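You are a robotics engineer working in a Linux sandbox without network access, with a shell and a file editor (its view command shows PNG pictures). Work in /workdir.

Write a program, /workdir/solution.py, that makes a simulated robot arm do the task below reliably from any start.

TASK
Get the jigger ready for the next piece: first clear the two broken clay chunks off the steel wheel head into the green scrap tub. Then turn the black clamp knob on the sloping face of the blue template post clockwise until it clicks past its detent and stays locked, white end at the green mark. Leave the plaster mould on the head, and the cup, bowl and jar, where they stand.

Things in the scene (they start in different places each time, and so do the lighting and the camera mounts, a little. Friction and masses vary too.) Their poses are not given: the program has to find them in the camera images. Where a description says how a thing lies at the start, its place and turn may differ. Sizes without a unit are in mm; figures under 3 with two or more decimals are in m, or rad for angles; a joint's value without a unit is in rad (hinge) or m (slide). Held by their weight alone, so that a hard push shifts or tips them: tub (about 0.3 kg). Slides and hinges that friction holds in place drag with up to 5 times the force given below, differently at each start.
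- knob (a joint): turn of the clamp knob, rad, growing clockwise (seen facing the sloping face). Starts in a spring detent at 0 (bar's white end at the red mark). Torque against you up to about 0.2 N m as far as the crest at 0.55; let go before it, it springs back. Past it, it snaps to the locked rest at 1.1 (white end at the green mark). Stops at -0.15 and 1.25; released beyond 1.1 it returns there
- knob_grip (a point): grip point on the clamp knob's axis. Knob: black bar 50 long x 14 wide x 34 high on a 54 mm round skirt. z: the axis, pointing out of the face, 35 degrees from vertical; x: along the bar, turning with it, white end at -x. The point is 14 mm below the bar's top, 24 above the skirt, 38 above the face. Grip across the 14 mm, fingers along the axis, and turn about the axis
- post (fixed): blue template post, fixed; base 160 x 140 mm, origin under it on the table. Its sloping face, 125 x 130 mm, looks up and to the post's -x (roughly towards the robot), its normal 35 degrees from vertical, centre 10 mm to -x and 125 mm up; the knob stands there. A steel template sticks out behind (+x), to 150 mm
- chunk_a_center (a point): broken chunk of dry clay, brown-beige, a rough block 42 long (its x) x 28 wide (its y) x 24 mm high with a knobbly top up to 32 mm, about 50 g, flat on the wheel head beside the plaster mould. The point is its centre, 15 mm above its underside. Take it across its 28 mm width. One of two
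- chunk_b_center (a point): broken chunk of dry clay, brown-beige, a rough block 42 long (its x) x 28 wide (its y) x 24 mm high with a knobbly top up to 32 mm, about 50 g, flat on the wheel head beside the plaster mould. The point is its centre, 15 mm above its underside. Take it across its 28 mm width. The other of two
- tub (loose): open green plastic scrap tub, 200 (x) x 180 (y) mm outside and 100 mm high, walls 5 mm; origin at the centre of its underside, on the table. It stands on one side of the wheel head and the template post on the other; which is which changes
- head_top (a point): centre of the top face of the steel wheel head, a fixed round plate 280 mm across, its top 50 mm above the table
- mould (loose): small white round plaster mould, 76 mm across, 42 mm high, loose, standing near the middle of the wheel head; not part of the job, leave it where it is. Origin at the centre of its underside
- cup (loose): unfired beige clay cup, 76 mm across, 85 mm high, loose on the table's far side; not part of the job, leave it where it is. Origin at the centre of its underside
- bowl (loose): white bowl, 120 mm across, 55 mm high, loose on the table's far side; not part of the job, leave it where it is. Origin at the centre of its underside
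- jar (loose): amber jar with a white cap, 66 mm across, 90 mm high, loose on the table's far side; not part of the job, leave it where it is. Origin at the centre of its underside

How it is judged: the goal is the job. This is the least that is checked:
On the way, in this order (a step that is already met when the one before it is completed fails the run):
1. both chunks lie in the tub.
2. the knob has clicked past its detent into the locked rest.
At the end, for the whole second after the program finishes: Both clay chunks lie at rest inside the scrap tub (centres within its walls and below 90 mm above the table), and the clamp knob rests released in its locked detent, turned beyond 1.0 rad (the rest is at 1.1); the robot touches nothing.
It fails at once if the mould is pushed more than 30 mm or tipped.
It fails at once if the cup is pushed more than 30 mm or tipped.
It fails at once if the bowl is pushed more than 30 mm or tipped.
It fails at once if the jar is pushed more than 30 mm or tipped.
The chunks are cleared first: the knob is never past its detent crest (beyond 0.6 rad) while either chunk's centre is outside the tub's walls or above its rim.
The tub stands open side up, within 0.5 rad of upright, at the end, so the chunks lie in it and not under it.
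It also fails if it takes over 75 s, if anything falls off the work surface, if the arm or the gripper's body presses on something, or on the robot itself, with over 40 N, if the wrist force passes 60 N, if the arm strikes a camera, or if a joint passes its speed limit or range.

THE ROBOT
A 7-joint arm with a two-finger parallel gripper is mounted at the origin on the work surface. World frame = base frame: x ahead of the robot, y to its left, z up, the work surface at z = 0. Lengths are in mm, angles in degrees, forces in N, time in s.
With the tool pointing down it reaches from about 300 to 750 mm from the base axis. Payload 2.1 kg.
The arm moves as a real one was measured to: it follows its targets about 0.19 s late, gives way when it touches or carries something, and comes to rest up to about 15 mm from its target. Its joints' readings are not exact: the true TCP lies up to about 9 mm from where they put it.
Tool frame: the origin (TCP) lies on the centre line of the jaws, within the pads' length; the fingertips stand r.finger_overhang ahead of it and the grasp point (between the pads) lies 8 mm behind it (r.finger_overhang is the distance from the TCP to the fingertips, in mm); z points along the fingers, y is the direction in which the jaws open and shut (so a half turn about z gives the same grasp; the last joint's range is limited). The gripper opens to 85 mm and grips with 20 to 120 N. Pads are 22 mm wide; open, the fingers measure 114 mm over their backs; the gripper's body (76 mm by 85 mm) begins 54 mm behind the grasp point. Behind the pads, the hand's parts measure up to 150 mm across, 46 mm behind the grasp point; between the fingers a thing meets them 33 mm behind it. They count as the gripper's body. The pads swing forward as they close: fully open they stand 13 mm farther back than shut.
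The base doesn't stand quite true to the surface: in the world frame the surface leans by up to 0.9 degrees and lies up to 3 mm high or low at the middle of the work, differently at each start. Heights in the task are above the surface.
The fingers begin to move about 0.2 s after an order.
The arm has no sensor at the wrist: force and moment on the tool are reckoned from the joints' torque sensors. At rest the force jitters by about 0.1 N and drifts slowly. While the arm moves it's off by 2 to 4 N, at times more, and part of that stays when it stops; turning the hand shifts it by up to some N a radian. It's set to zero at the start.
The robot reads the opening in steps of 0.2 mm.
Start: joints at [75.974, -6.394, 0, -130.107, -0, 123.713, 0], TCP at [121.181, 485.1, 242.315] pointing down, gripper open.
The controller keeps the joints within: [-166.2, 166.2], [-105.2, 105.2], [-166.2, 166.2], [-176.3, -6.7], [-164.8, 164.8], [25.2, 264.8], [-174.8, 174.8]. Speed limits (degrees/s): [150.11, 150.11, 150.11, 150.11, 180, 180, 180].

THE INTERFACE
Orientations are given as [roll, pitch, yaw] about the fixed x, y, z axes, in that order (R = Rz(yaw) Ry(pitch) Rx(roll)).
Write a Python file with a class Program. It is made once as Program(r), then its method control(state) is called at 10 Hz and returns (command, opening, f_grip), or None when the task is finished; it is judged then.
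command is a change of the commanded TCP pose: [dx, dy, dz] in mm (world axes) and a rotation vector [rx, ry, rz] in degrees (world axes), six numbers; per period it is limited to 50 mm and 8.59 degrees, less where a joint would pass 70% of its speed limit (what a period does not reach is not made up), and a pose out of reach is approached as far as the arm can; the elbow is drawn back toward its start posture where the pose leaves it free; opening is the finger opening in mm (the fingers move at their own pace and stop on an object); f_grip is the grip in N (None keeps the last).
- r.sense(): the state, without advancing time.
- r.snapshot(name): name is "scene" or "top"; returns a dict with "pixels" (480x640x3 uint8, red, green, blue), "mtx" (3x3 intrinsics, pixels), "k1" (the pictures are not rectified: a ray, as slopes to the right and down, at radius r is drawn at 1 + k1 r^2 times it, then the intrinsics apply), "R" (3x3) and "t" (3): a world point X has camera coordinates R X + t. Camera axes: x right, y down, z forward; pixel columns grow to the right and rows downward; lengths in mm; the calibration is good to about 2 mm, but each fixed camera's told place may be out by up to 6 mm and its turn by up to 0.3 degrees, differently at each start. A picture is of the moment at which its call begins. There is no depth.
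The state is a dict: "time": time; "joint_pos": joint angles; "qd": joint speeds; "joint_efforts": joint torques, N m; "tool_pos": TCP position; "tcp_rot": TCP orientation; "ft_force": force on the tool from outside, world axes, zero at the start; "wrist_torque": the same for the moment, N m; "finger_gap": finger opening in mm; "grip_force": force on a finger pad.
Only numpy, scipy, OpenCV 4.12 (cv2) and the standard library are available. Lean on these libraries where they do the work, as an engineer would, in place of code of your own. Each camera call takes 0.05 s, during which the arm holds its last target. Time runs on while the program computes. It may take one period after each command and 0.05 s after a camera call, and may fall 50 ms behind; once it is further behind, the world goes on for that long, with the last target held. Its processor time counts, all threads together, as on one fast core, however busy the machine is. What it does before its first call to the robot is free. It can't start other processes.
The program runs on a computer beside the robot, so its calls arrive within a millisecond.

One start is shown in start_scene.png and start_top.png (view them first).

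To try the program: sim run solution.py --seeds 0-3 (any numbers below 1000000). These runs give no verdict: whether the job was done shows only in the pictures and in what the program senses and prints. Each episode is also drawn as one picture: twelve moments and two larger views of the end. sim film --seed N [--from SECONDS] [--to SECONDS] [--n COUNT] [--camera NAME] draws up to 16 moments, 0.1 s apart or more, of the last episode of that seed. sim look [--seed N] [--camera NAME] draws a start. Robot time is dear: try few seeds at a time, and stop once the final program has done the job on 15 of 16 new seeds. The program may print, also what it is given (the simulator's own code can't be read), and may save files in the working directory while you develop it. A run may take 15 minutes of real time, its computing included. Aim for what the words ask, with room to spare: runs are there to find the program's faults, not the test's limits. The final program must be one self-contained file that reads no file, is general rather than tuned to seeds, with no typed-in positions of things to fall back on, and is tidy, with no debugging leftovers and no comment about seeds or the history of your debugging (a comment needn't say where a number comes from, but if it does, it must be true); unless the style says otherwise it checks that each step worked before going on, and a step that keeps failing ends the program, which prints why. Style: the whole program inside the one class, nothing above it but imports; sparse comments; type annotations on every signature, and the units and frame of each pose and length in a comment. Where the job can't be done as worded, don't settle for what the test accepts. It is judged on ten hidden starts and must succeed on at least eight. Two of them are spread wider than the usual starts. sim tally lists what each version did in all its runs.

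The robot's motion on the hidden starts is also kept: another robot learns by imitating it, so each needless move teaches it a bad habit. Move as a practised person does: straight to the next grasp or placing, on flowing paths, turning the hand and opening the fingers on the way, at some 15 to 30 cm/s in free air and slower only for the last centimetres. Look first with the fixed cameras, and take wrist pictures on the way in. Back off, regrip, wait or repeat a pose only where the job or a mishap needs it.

View /workdir/start_scene.png

View /workdir/start_top.png

```bash
cd /workdir; ls -la; sim --help; sim run --help; sim look --help; sim film --help; nproc; python3 -V
```

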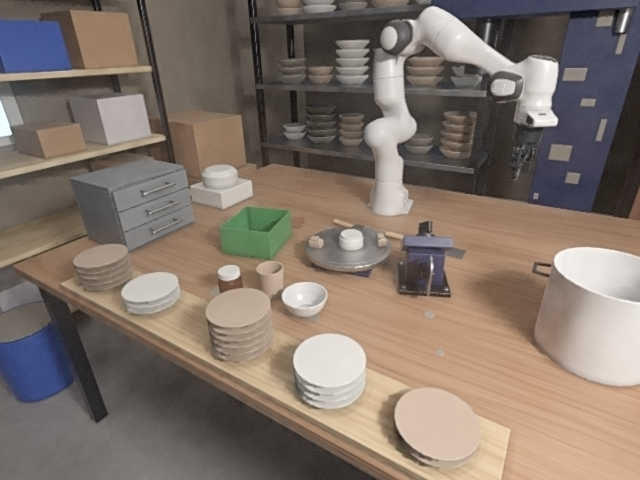

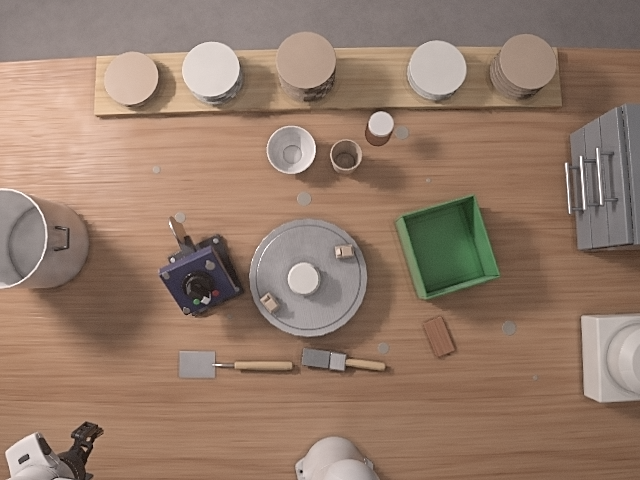

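```text
total 816
drwxr-xr-x  3 agent agent   4096 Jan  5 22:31 .
drwxr-xr-x 23 root  root    4096 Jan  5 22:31 ..
drwxr-xr-x  2 agent agent   4096 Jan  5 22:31 pics
-rw-r--r--  1 agent agent 414108 Jan  1  1970 start_scene.png
-rw-r--r--  1 agent agent 403981 Jan  1  1970 start_top.png
usage: sim [-h] {run,look,film,tally} ...

positional arguments:
  {run,look,film,tally}

options:
  -h, --help            show this help message and exit
usage: sim run [-h] [--seeds SEEDS] [--film] program

positional arguments:
  program

options:
  -h, --help     show this help message and exit
  --seeds SEEDS
  --film
usage: sim look [-h] [--seed SEED] [--camera CAMERA]

options:
  -h, --help       show this help message and exit
  --seed SEED
  --camera CAMERA
usage: sim film [-h] [--seed SEED] [--from START] [--to STOP] [--n N]
                [--camera CAMERA]

options:
  -h, --help       show this help message and exit
  --seed SEED
  --from START
  --to STOP
  --n N
  --camera CAMERA
4
Python 3.13.15
```

```bash
cd /workdir; mkdir -p data; cat > grab.py <<'E'
import numpy as np, pickle, glob
class Program:
    def __init__(s, r):
        d={n:r.snapshot(n) for n in("top","scene")}
        d['top2']=r.snapshot('top')
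        d['state']=r.sense()
        k=int(abs(d['top']['t'][0])*1e4)
        pickle.dump(d,open(f'data/g{k}.pkl','wb'))
        print(k, r.finger_overhang, d['state'], [a for a in dir(r) if a[0]!='_'])
        for n in("top","scene"):
            c=d[n]; print({k:v for k,v in c.items() if k!='pixels'}, -np.array(c['R']).T@np.array(c['t']))
    def control(s, st): return None
E
time sim run grab.py --seeds 0-3; sim look --seed 5; ls data pics
```

```text
seed 0: ran (1.45 s)
  peaks (forces smoothed over 0.04 s; joint_speed as a share of its limit): {'wrist_N': 0.03, 'joint_speed': 0.0}
  printed:
    58732 11.0 {'time': 0.15, 'joint_pos': array([ 7.59741287e+01, -6.29715511e+00, -5.51319351e-05, -1.30139856e+02,
            5.66919079e-05,  1.23722586e+02, -5.85661611e-05]), 'qd': array([ 0.06274243,  0.09776312, -0.07648569,  0.07245205,  0.20653349,
            0.03415842, -0.01510763]), 'joint_efforts': array([ -0.0712973 , -27.10571517,  -0.22026107,  23.08292894,
             0.62368962,   2.46199346,  -0.02717314]), 'tool_pos': array([121.09813133, 484.76425621, 241.22522214]), 'tcp_rot': array([-1.79999947e+02,  1.20115718e-01,  7.59741010e+01]), 'ft_force': array([ 0.01172396, -0.00594246, -0.02392372]), 'wrist_torque': array([-0.00149843, -0.00904967, -0.00130831]), 'grip_force': 0.0, 'finger_gap': 85.491} ['PlanningError', 'finger_overhang', 'sense', 'snapshot']
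    {'mtx': array([[505.99486713,   0.        , 316.48788938],
           [  0.        , 505.99486713, 234.1554737 ],
           [  0.        ,   0.        ,   1.        ]]), 'k1': -0.0885243194360277, 'R': array([[-0.00733921, -0.99995302, -0.00633216],
           [-0.99362082,  0.00800506, -0.11248811],
           [ 0.11253352,  0.0054662 , -0.99363289]]), 't': array([   5.87328928,  575.72814749, 1192.95923117])} [ 437.85068441   -5.25667537 1250.16329657]
    {'mtx': array([[383.37181697,   0.        , 317.67191241],
           [  0.        , 383.37181697, 229.62050651],
           [  0.        ,   0.        ,   1.        ]]), 'k1': 0.011007407761685406, 'R': array([[-0.53910524,  0.84209089,  0.01576298],
           [ 0.38453726,  0.26274497, -0.88492721],
           [-0.74933079, -0.47100744, -0.46546252]]), 't': array([ 281.6480797 , -120.33271288, 1627.45926032])} [1417.61569896  560.98896115  646.5959806 ]
seed 1: ran (1.45 s)
  peaks (forces smoothed over 0.04 s; joint_speed as a share of its limit): {'wrist_N': 0.03, 'joint_speed': 0.0}
  printed:
    282013 11.0 {'time': 0.15, 'joint_pos': array([ 7.59743055e+01, -6.29504689e+00, -2.02792887e-04, -1.30138268e+02,
           -2.17957413e-05,  1.23722695e+02, -2.68787954e-04]), 'qd': array([-0.12047648,  0.07184538, -0.08047102, -0.14130629, -0.06791176,
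           -0.06275042,  0.0137738 ]), 'joint_efforts': array([-4.46210090e-01, -2.68067815e+01, -5.08128538e-01,  2.32278476e+01,
            6.51782585e-01,  2.51294325e+00,  2.14936550e-02]), 'tool_pos': array([121.10017954, 484.77265206, 241.2195449 ]), 'tcp_rot': array([-1.79999995e+02,  1.20525953e-01,  7.59743848e+01]), 'ft_force': array([-0.00834539, -0.01664859,  0.01126736]), 'wrist_torque': array([-0.00160707, -0.00112023, -0.00350886]), 'grip_force': 0.0, 'finger_gap': 85.491} ['PlanningError', 'finger_overhang', 'sense', 'snapshot']
    {'mtx': array([[505.99486713,   0.        , 316.48788938],
           [  0.        , 505.99486713, 234.1554737 ],
           [  0.        ,   0.        ,   1.        ]]), 'k1': -0.0885243194360277, 'R': array([[-2.00840645e-02, -9.99796110e-01, -2.08997613e-03],
           [-9.93760406e-01,  2.01921206e-02, -1.09692904e-01],
           [ 1.09712740e-01, -1.26143837e-04, -9.93963329e-01]]), 't': array([  28.20130517,  572.05844566, 1214.6434902 ])} [ 435.79356495   16.79770185 1270.12077894]
    {'mtx': array([[383.37181697,   0.        , 317.67191241],
           [  0.        , 383.37181697, 229.62050651],
           [  0.        ,   0.        ,   1.        ]]), 'k1': 0.011007407761685406, 'R': array([[-0.51697073,  0.85589486,  0.01361077],
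           [ 0.36654134,  0.23570828, -0.90004947],
           [-0.77355589, -0.46031032, -0.43557513]]), 't': array([ 263.16955201, -120.95059512, 1612.34753653])} [1427.62528004  545.4438066   589.85502604]
seed 2: ran (1.45 s)
  peaks (forces smoothed over 0.04 s; joint_speed as a share of its limit): {'wrist_N': 0.04, 'joint_speed': 0.0}
  printed:
    73145 11.0 {'time': 0.15, 'joint_pos': array([ 7.59745996e+01, -6.29753538e+00,  2.10209002e-04, -1.30140017e+02,
           -4.60221499e-04,  1.23721879e+02, -1.29946256e-04]), 'qd': array([ 0.10585018, -0.08685954,  0.11736408, -0.08489087, -0.04208712,
            0.13282781,  0.16927683]), 'joint_efforts': array([-2.03753950e-02, -2.72618634e+01, -1.55923804e-01,  2.30985598e+01,
            7.21160226e-01,  2.45352800e+00,  2.49158113e-02]), 'tool_pos': array([121.0925549 , 484.76165277, 241.22619419]), 'tcp_rot': array([1.79999595e+02, 1.20602539e-01, 7.59751939e+01]), 'ft_force': array([-0.03408192, -0.07113414, -0.03750317]), 'wrist_torque': array([ 0.01011096, -0.00084965, -0.01387744]), 'grip_force': 0.0, 'finger_gap': 85.491} ['PlanningError', 'finger_overhang', 'sense', 'snapshot']
    {'mtx': array([[505.99486713,   0.        , 316.48788938],
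           [  0.        , 505.99486713, 234.1554737 ],
           [  0.        ,   0.        ,   1.        ]]), 'k1': -0.0885243194360277, 'R': array([[ 0.01448114, -0.99976465,  0.01615397],
           [-0.99264857, -0.01631583, -0.11992752],
           [ 0.12016286, -0.01429853, -0.99265122]]), 't': array([  -7.3145266 ,  577.94345103, 1212.61404771])} [ 428.08948618   19.45542259 1273.13229554]
    {'mtx': array([[383.37181697,   0.        , 317.67191241],
           [  0.        , 383.37181697, 229.62050651],
           [  0.        ,   0.        ,   1.        ]]), 'k1': 0.011007407761685406, 'R': array([[-0.53846192,  0.84252399, -0.01456361],
           [ 0.39412123,  0.23653373, -0.88809923],
           [-0.74480012, -0.48394744, -0.459421  ]]), 't': array([ 305.10557661, -137.46344515, 1633.49008456])} [1435.08860652  565.97932623  632.82190362]
seed 3: ran (1.45 s)
  peaks (forces smoothed over 0.04 s; joint_speed as a share of its limit): {'wrist_N': 0.07, 'joint_speed': 0.0}
  printed:
    157044 11.0 {'time': 0.15, 'joint_pos': array([ 7.59740313e+01, -6.29678265e+00, -1.60739983e-04, -1.30139413e+02,
            3.86637076e-04,  1.23722531e+02, -3.37255844e-04]), 'qd': array([ 0.06199616,  0.09357472,  0.05697366, -0.00520729,  0.03985143,
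            0.12414039, -0.13644808]), 'joint_efforts': array([ 3.40229234e-01, -2.70759689e+01,  2.56155075e-01,  2.31178384e+01,
            6.99782565e-01,  2.41952508e+00, -8.21755693e-03]), 'tool_pos': array([121.09941761, 484.76636461, 241.22538999]), 'tcp_rot': array([-1.79999661e+02,  1.20099319e-01,  7.59739942e+01]), 'ft_force': array([-0.110442  , -0.02128377, -0.06365392]), 'wrist_torque': array([-0.00479484, -0.00088308,  0.00997061]), 'grip_force': 0.0, 'finger_gap': 85.491} ['PlanningError', 'finger_overhang', 'sense', 'snapshot']
    {'mtx': array([[505.99486713,   0.        , 316.48788938],
           [  0.        , 505.99486713, 234.1554737 ],
           [  0.        ,   0.        ,   1.        ]]), 'k1': -0.0885243194360277, 'R': array([[ 0.02349509, -0.99965152, -0.01203385],
           [-0.99449385, -0.02214081, -0.10242937],
           [ 0.10212724,  0.01437417, -0.99466749]]), 't': array([  15.70449194,  553.57026982, 1220.26216652])} [ 425.53124146   10.41525544 1270.64594389]
    {'mtx': array([[383.37181697,   0.        , 317.67191241],
           [  0.        , 383.37181697, 229.62050651],
           [  0.        ,   0.        ,   1.        ]]), 'k1': 0.011007407761685406, 'R': array([[-0.53356747,  0.84567736, -0.01164283],
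           [ 0.40213201,  0.24156055, -0.88314118],
           [-0.74404006, -0.47589736, -0.46896279]]), 't': array([ 299.80533134, -142.72945004, 1625.17099339])} [1426.55477143  554.35380617  639.58504677]
4 run
picture: /workdir/pics/look_1.png
data:
g157044.pkl
g282013.pkl
g58732.pkl
g73145.pkl

pics:
look_1.png

real	0m7.738s
user	0m0.041s
sys	0m0.012s
```

```bash
cd /workdir; cat > grab.py <<'E'
import numpy as np, pickle, glob
class Program:
    def __init__(s, r):
        d={n:r.snapshot(n) for n in("top","scene")}
        d['top2']=r.snapshot('top')
        k=int(abs(d['top']['t'][0])*1e4)
        pickle.dump(d,open(f'data/g{k}.pkl','wb'))
        print('KEY',k)
    def control(s, st): return None
E
sim run grab.py --seeds 4-23 > g.log; python3 - <<'E'
import re,os
t=open('g.log').read()
m=dict(zip(re.findall(r'seed (\d+):',t),re.findall(r'KEY (\d+)',t)))
m.update({'0':58732,'1':282013,'2':73145,'3':157044})
for s,k in m.items(): os.rename(f'data/g{k}.pkl',f'data/s{s}.pkl')
E
tail -5 g.log; ls data pics
cat > mont.py <<'E'
import pickle,cv2,numpy as np
T=[pickle.load(open(f'data/s{s}.pkl','rb')) for s in range(24)]
a=[d['top']['pixels'][120:400,100:540,::-1] for d in T]
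cv2.imwrite('m_top.png',np.vstack([np.hstack(a[i:i+4]) for i in range(0,24,4)]))
a=[d['scene']['pixels'][160:360,130:570,::-1] for d in T]
cv2.imwrite('m_scene.png',np.vstack([np.hstack(a[i:i+4]) for i in range(0,24,4)]))
print([np.std(d['top']['pixels'].astype(float)-d['top2']['pixels']) for d in T[:4]])
E
python3 mont.py
```

View /workdir/m_top.png

View /workdir/m_scene.png

```text
seed 23: ran (1.45 s)
  peaks (forces smoothed over 0.04 s; joint_speed as a share of its limit): {'wrist_N': 0.04, 'joint_speed': 0.0}
  printed:
    KEY 27211
20 run
data:
s0.pkl
s1.pkl
s10.pkl
s11.pkl
s12.pkl
s13.pkl
s14.pkl
s15.pkl
s16.pkl
s17.pkl
s18.pkl
s19.pkl
s2.pkl
s20.pkl
s21.pkl
s22.pkl
s23.pkl
s3.pkl
s4.pkl
s5.pkl
s6.pkl
s7.pkl
s8.pkl
s9.pkl

pics:
look_1.png
[np.float64(2.329174127036905), np.float64(2.5499241517162625), np.float64(2.602441236029983), np.float64(2.3721272930929147)]
```

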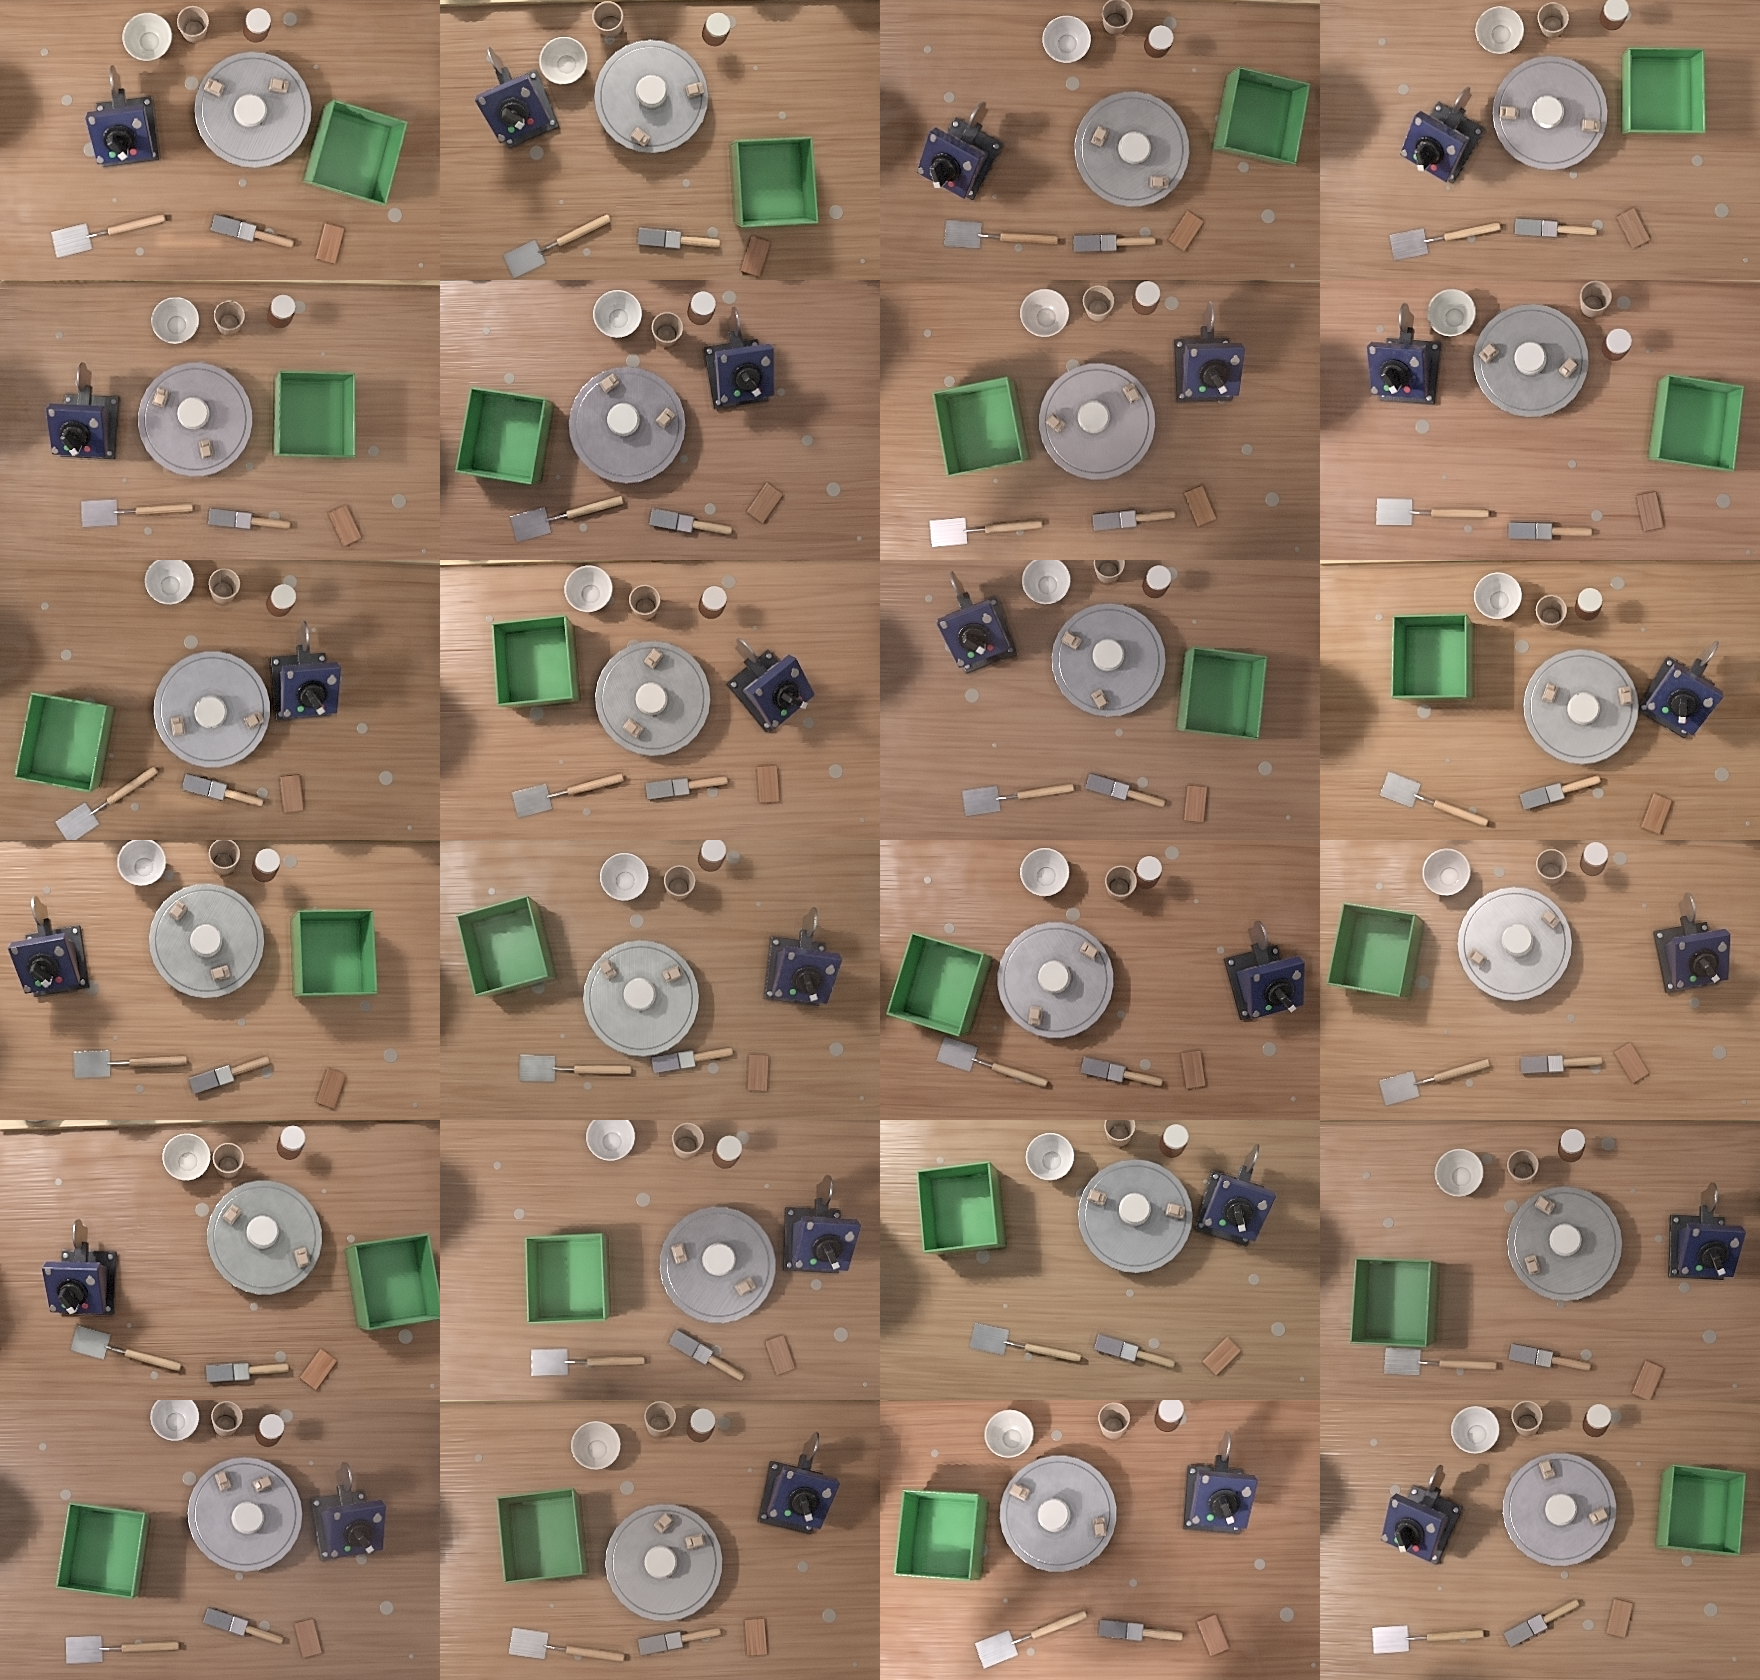

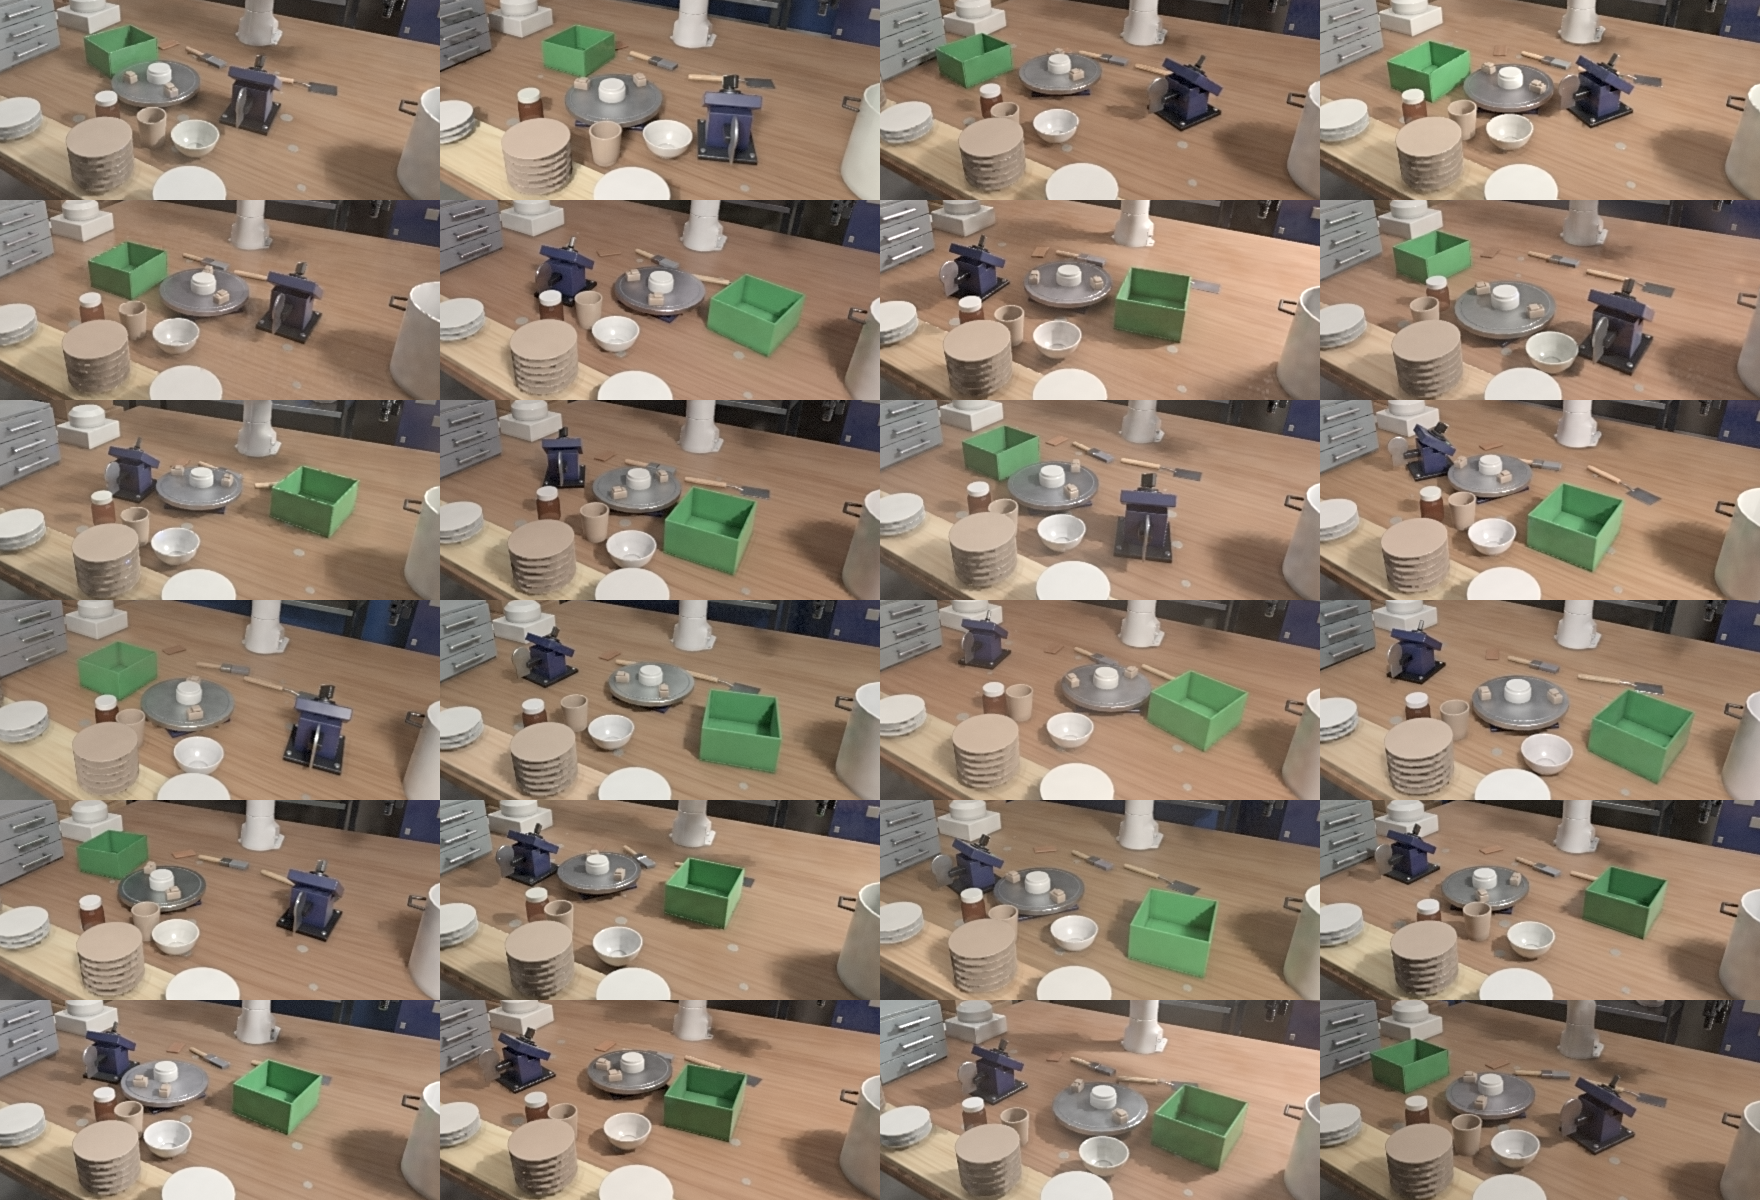

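```bash
cd /workdir; cat > util.py <<'E'
import pickle,cv2,numpy as np
def load(s): return pickle.load(open(f'data/s{s}.pkl','rb'))
def proj(c,X):
    P=np.asarray(X,float)@c['R'].T+c['t']; u=P[...,:2]/P[...,2:]
    u=u*(1+c['k1']*(u**2).sum(-1,keepdims=True))
    return u*np.diag(c['mtx'])[:2]+c['mtx'][:2,2]
def back(c,p,z):
    u=cv2.undistortPoints(np.asarray(p,float).reshape(-1,1,2),c['mtx'],np.array([c['k1'],0,0,0])).reshape(-1,2)
    d=np.c_[u,np.ones(len(u))]@c['R']; o=-c['R'].T@c['t']
    return o+d*((z-o[2])/d[:,2])[:,None]
def grid(a,n): 
    a=list(a)
    while len(a)%n: a.append(np.zeros_like(a[0]))
    return np.vstack([np.hstack(a[i:i+n]) for i in range(0,len(a),n)])
E
cat > z.py <<'E'
from util import *
A=[];B=[]
for s in range(12):
    c=load(s)['top']; im=c['pixels']; f=im.astype(float)
    m=((f[...,2]-f[...,0]>12)&(f[...,2]>1.25*f[...,1])).astype(np.uint8)
    m=cv2.morphologyEx(m,cv2.MORPH_CLOSE,np.ones((5,5)))
    n,l,st,ce=cv2.connectedComponentsWithStats(m); i=1+st[1:,4].argmax()
    x,y=ce[i].astype(int)
    A.append(cv2.resize(im[y-45:y+45,x-45:x+45,::-1],None,fx=5,fy=5,interpolation=cv2.INTER_CUBIC))
    ci=cv2.HoughCircles(im[...,2].copy(),cv2.HOUGH_GRADIENT,1,100,param1=80,param2=15,minRadius=54,maxRadius=61)[0]
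    x,y=[q for q in ci if 200<q[0]<450 and q[1]>150][0][:2].astype(int)
    B.append(cv2.resize(im[y-62:y+62,x-62:x+62,::-1],None,fx=4,fy=4,interpolation=cv2.INTER_CUBIC))
cv2.imwrite('a.png',(255*(grid(A,4)/255)**.7).astype(np.uint8));cv2.imwrite('b.png',grid(B,4))
E
python3 z.py
```

View /workdir/a.png

View /workdir/b.png

```text
Traceback (most recent call last):
  File "/workdir/z.py", line 9, in <module>
    A.append(cv2.resize(im[y-45:y+45,x-45:x+45,::-1],None,fx=5,fy=5,interpolation=cv2.INTER_CUBIC))
             ~~~~~~~~~~^^^^^^^^^^^^^^^^^^^^^^^^^^^^^^^^^^^^^^^^^^^^^^^^^^^^^^^^^^^^^^^^^^^^^^^^^^^
cv2.error: OpenCV(4.12.0) /io/opencv/modules/imgproc/src/resize.cpp:4208: error: (-215:Assertion failed) !ssize.empty() in function 'resize'
```

```text
The path /workdir/a.png does not exist. Please provide a valid path.
```

```text
The path /workdir/b.png does not exist. Please provide a valid path.
```

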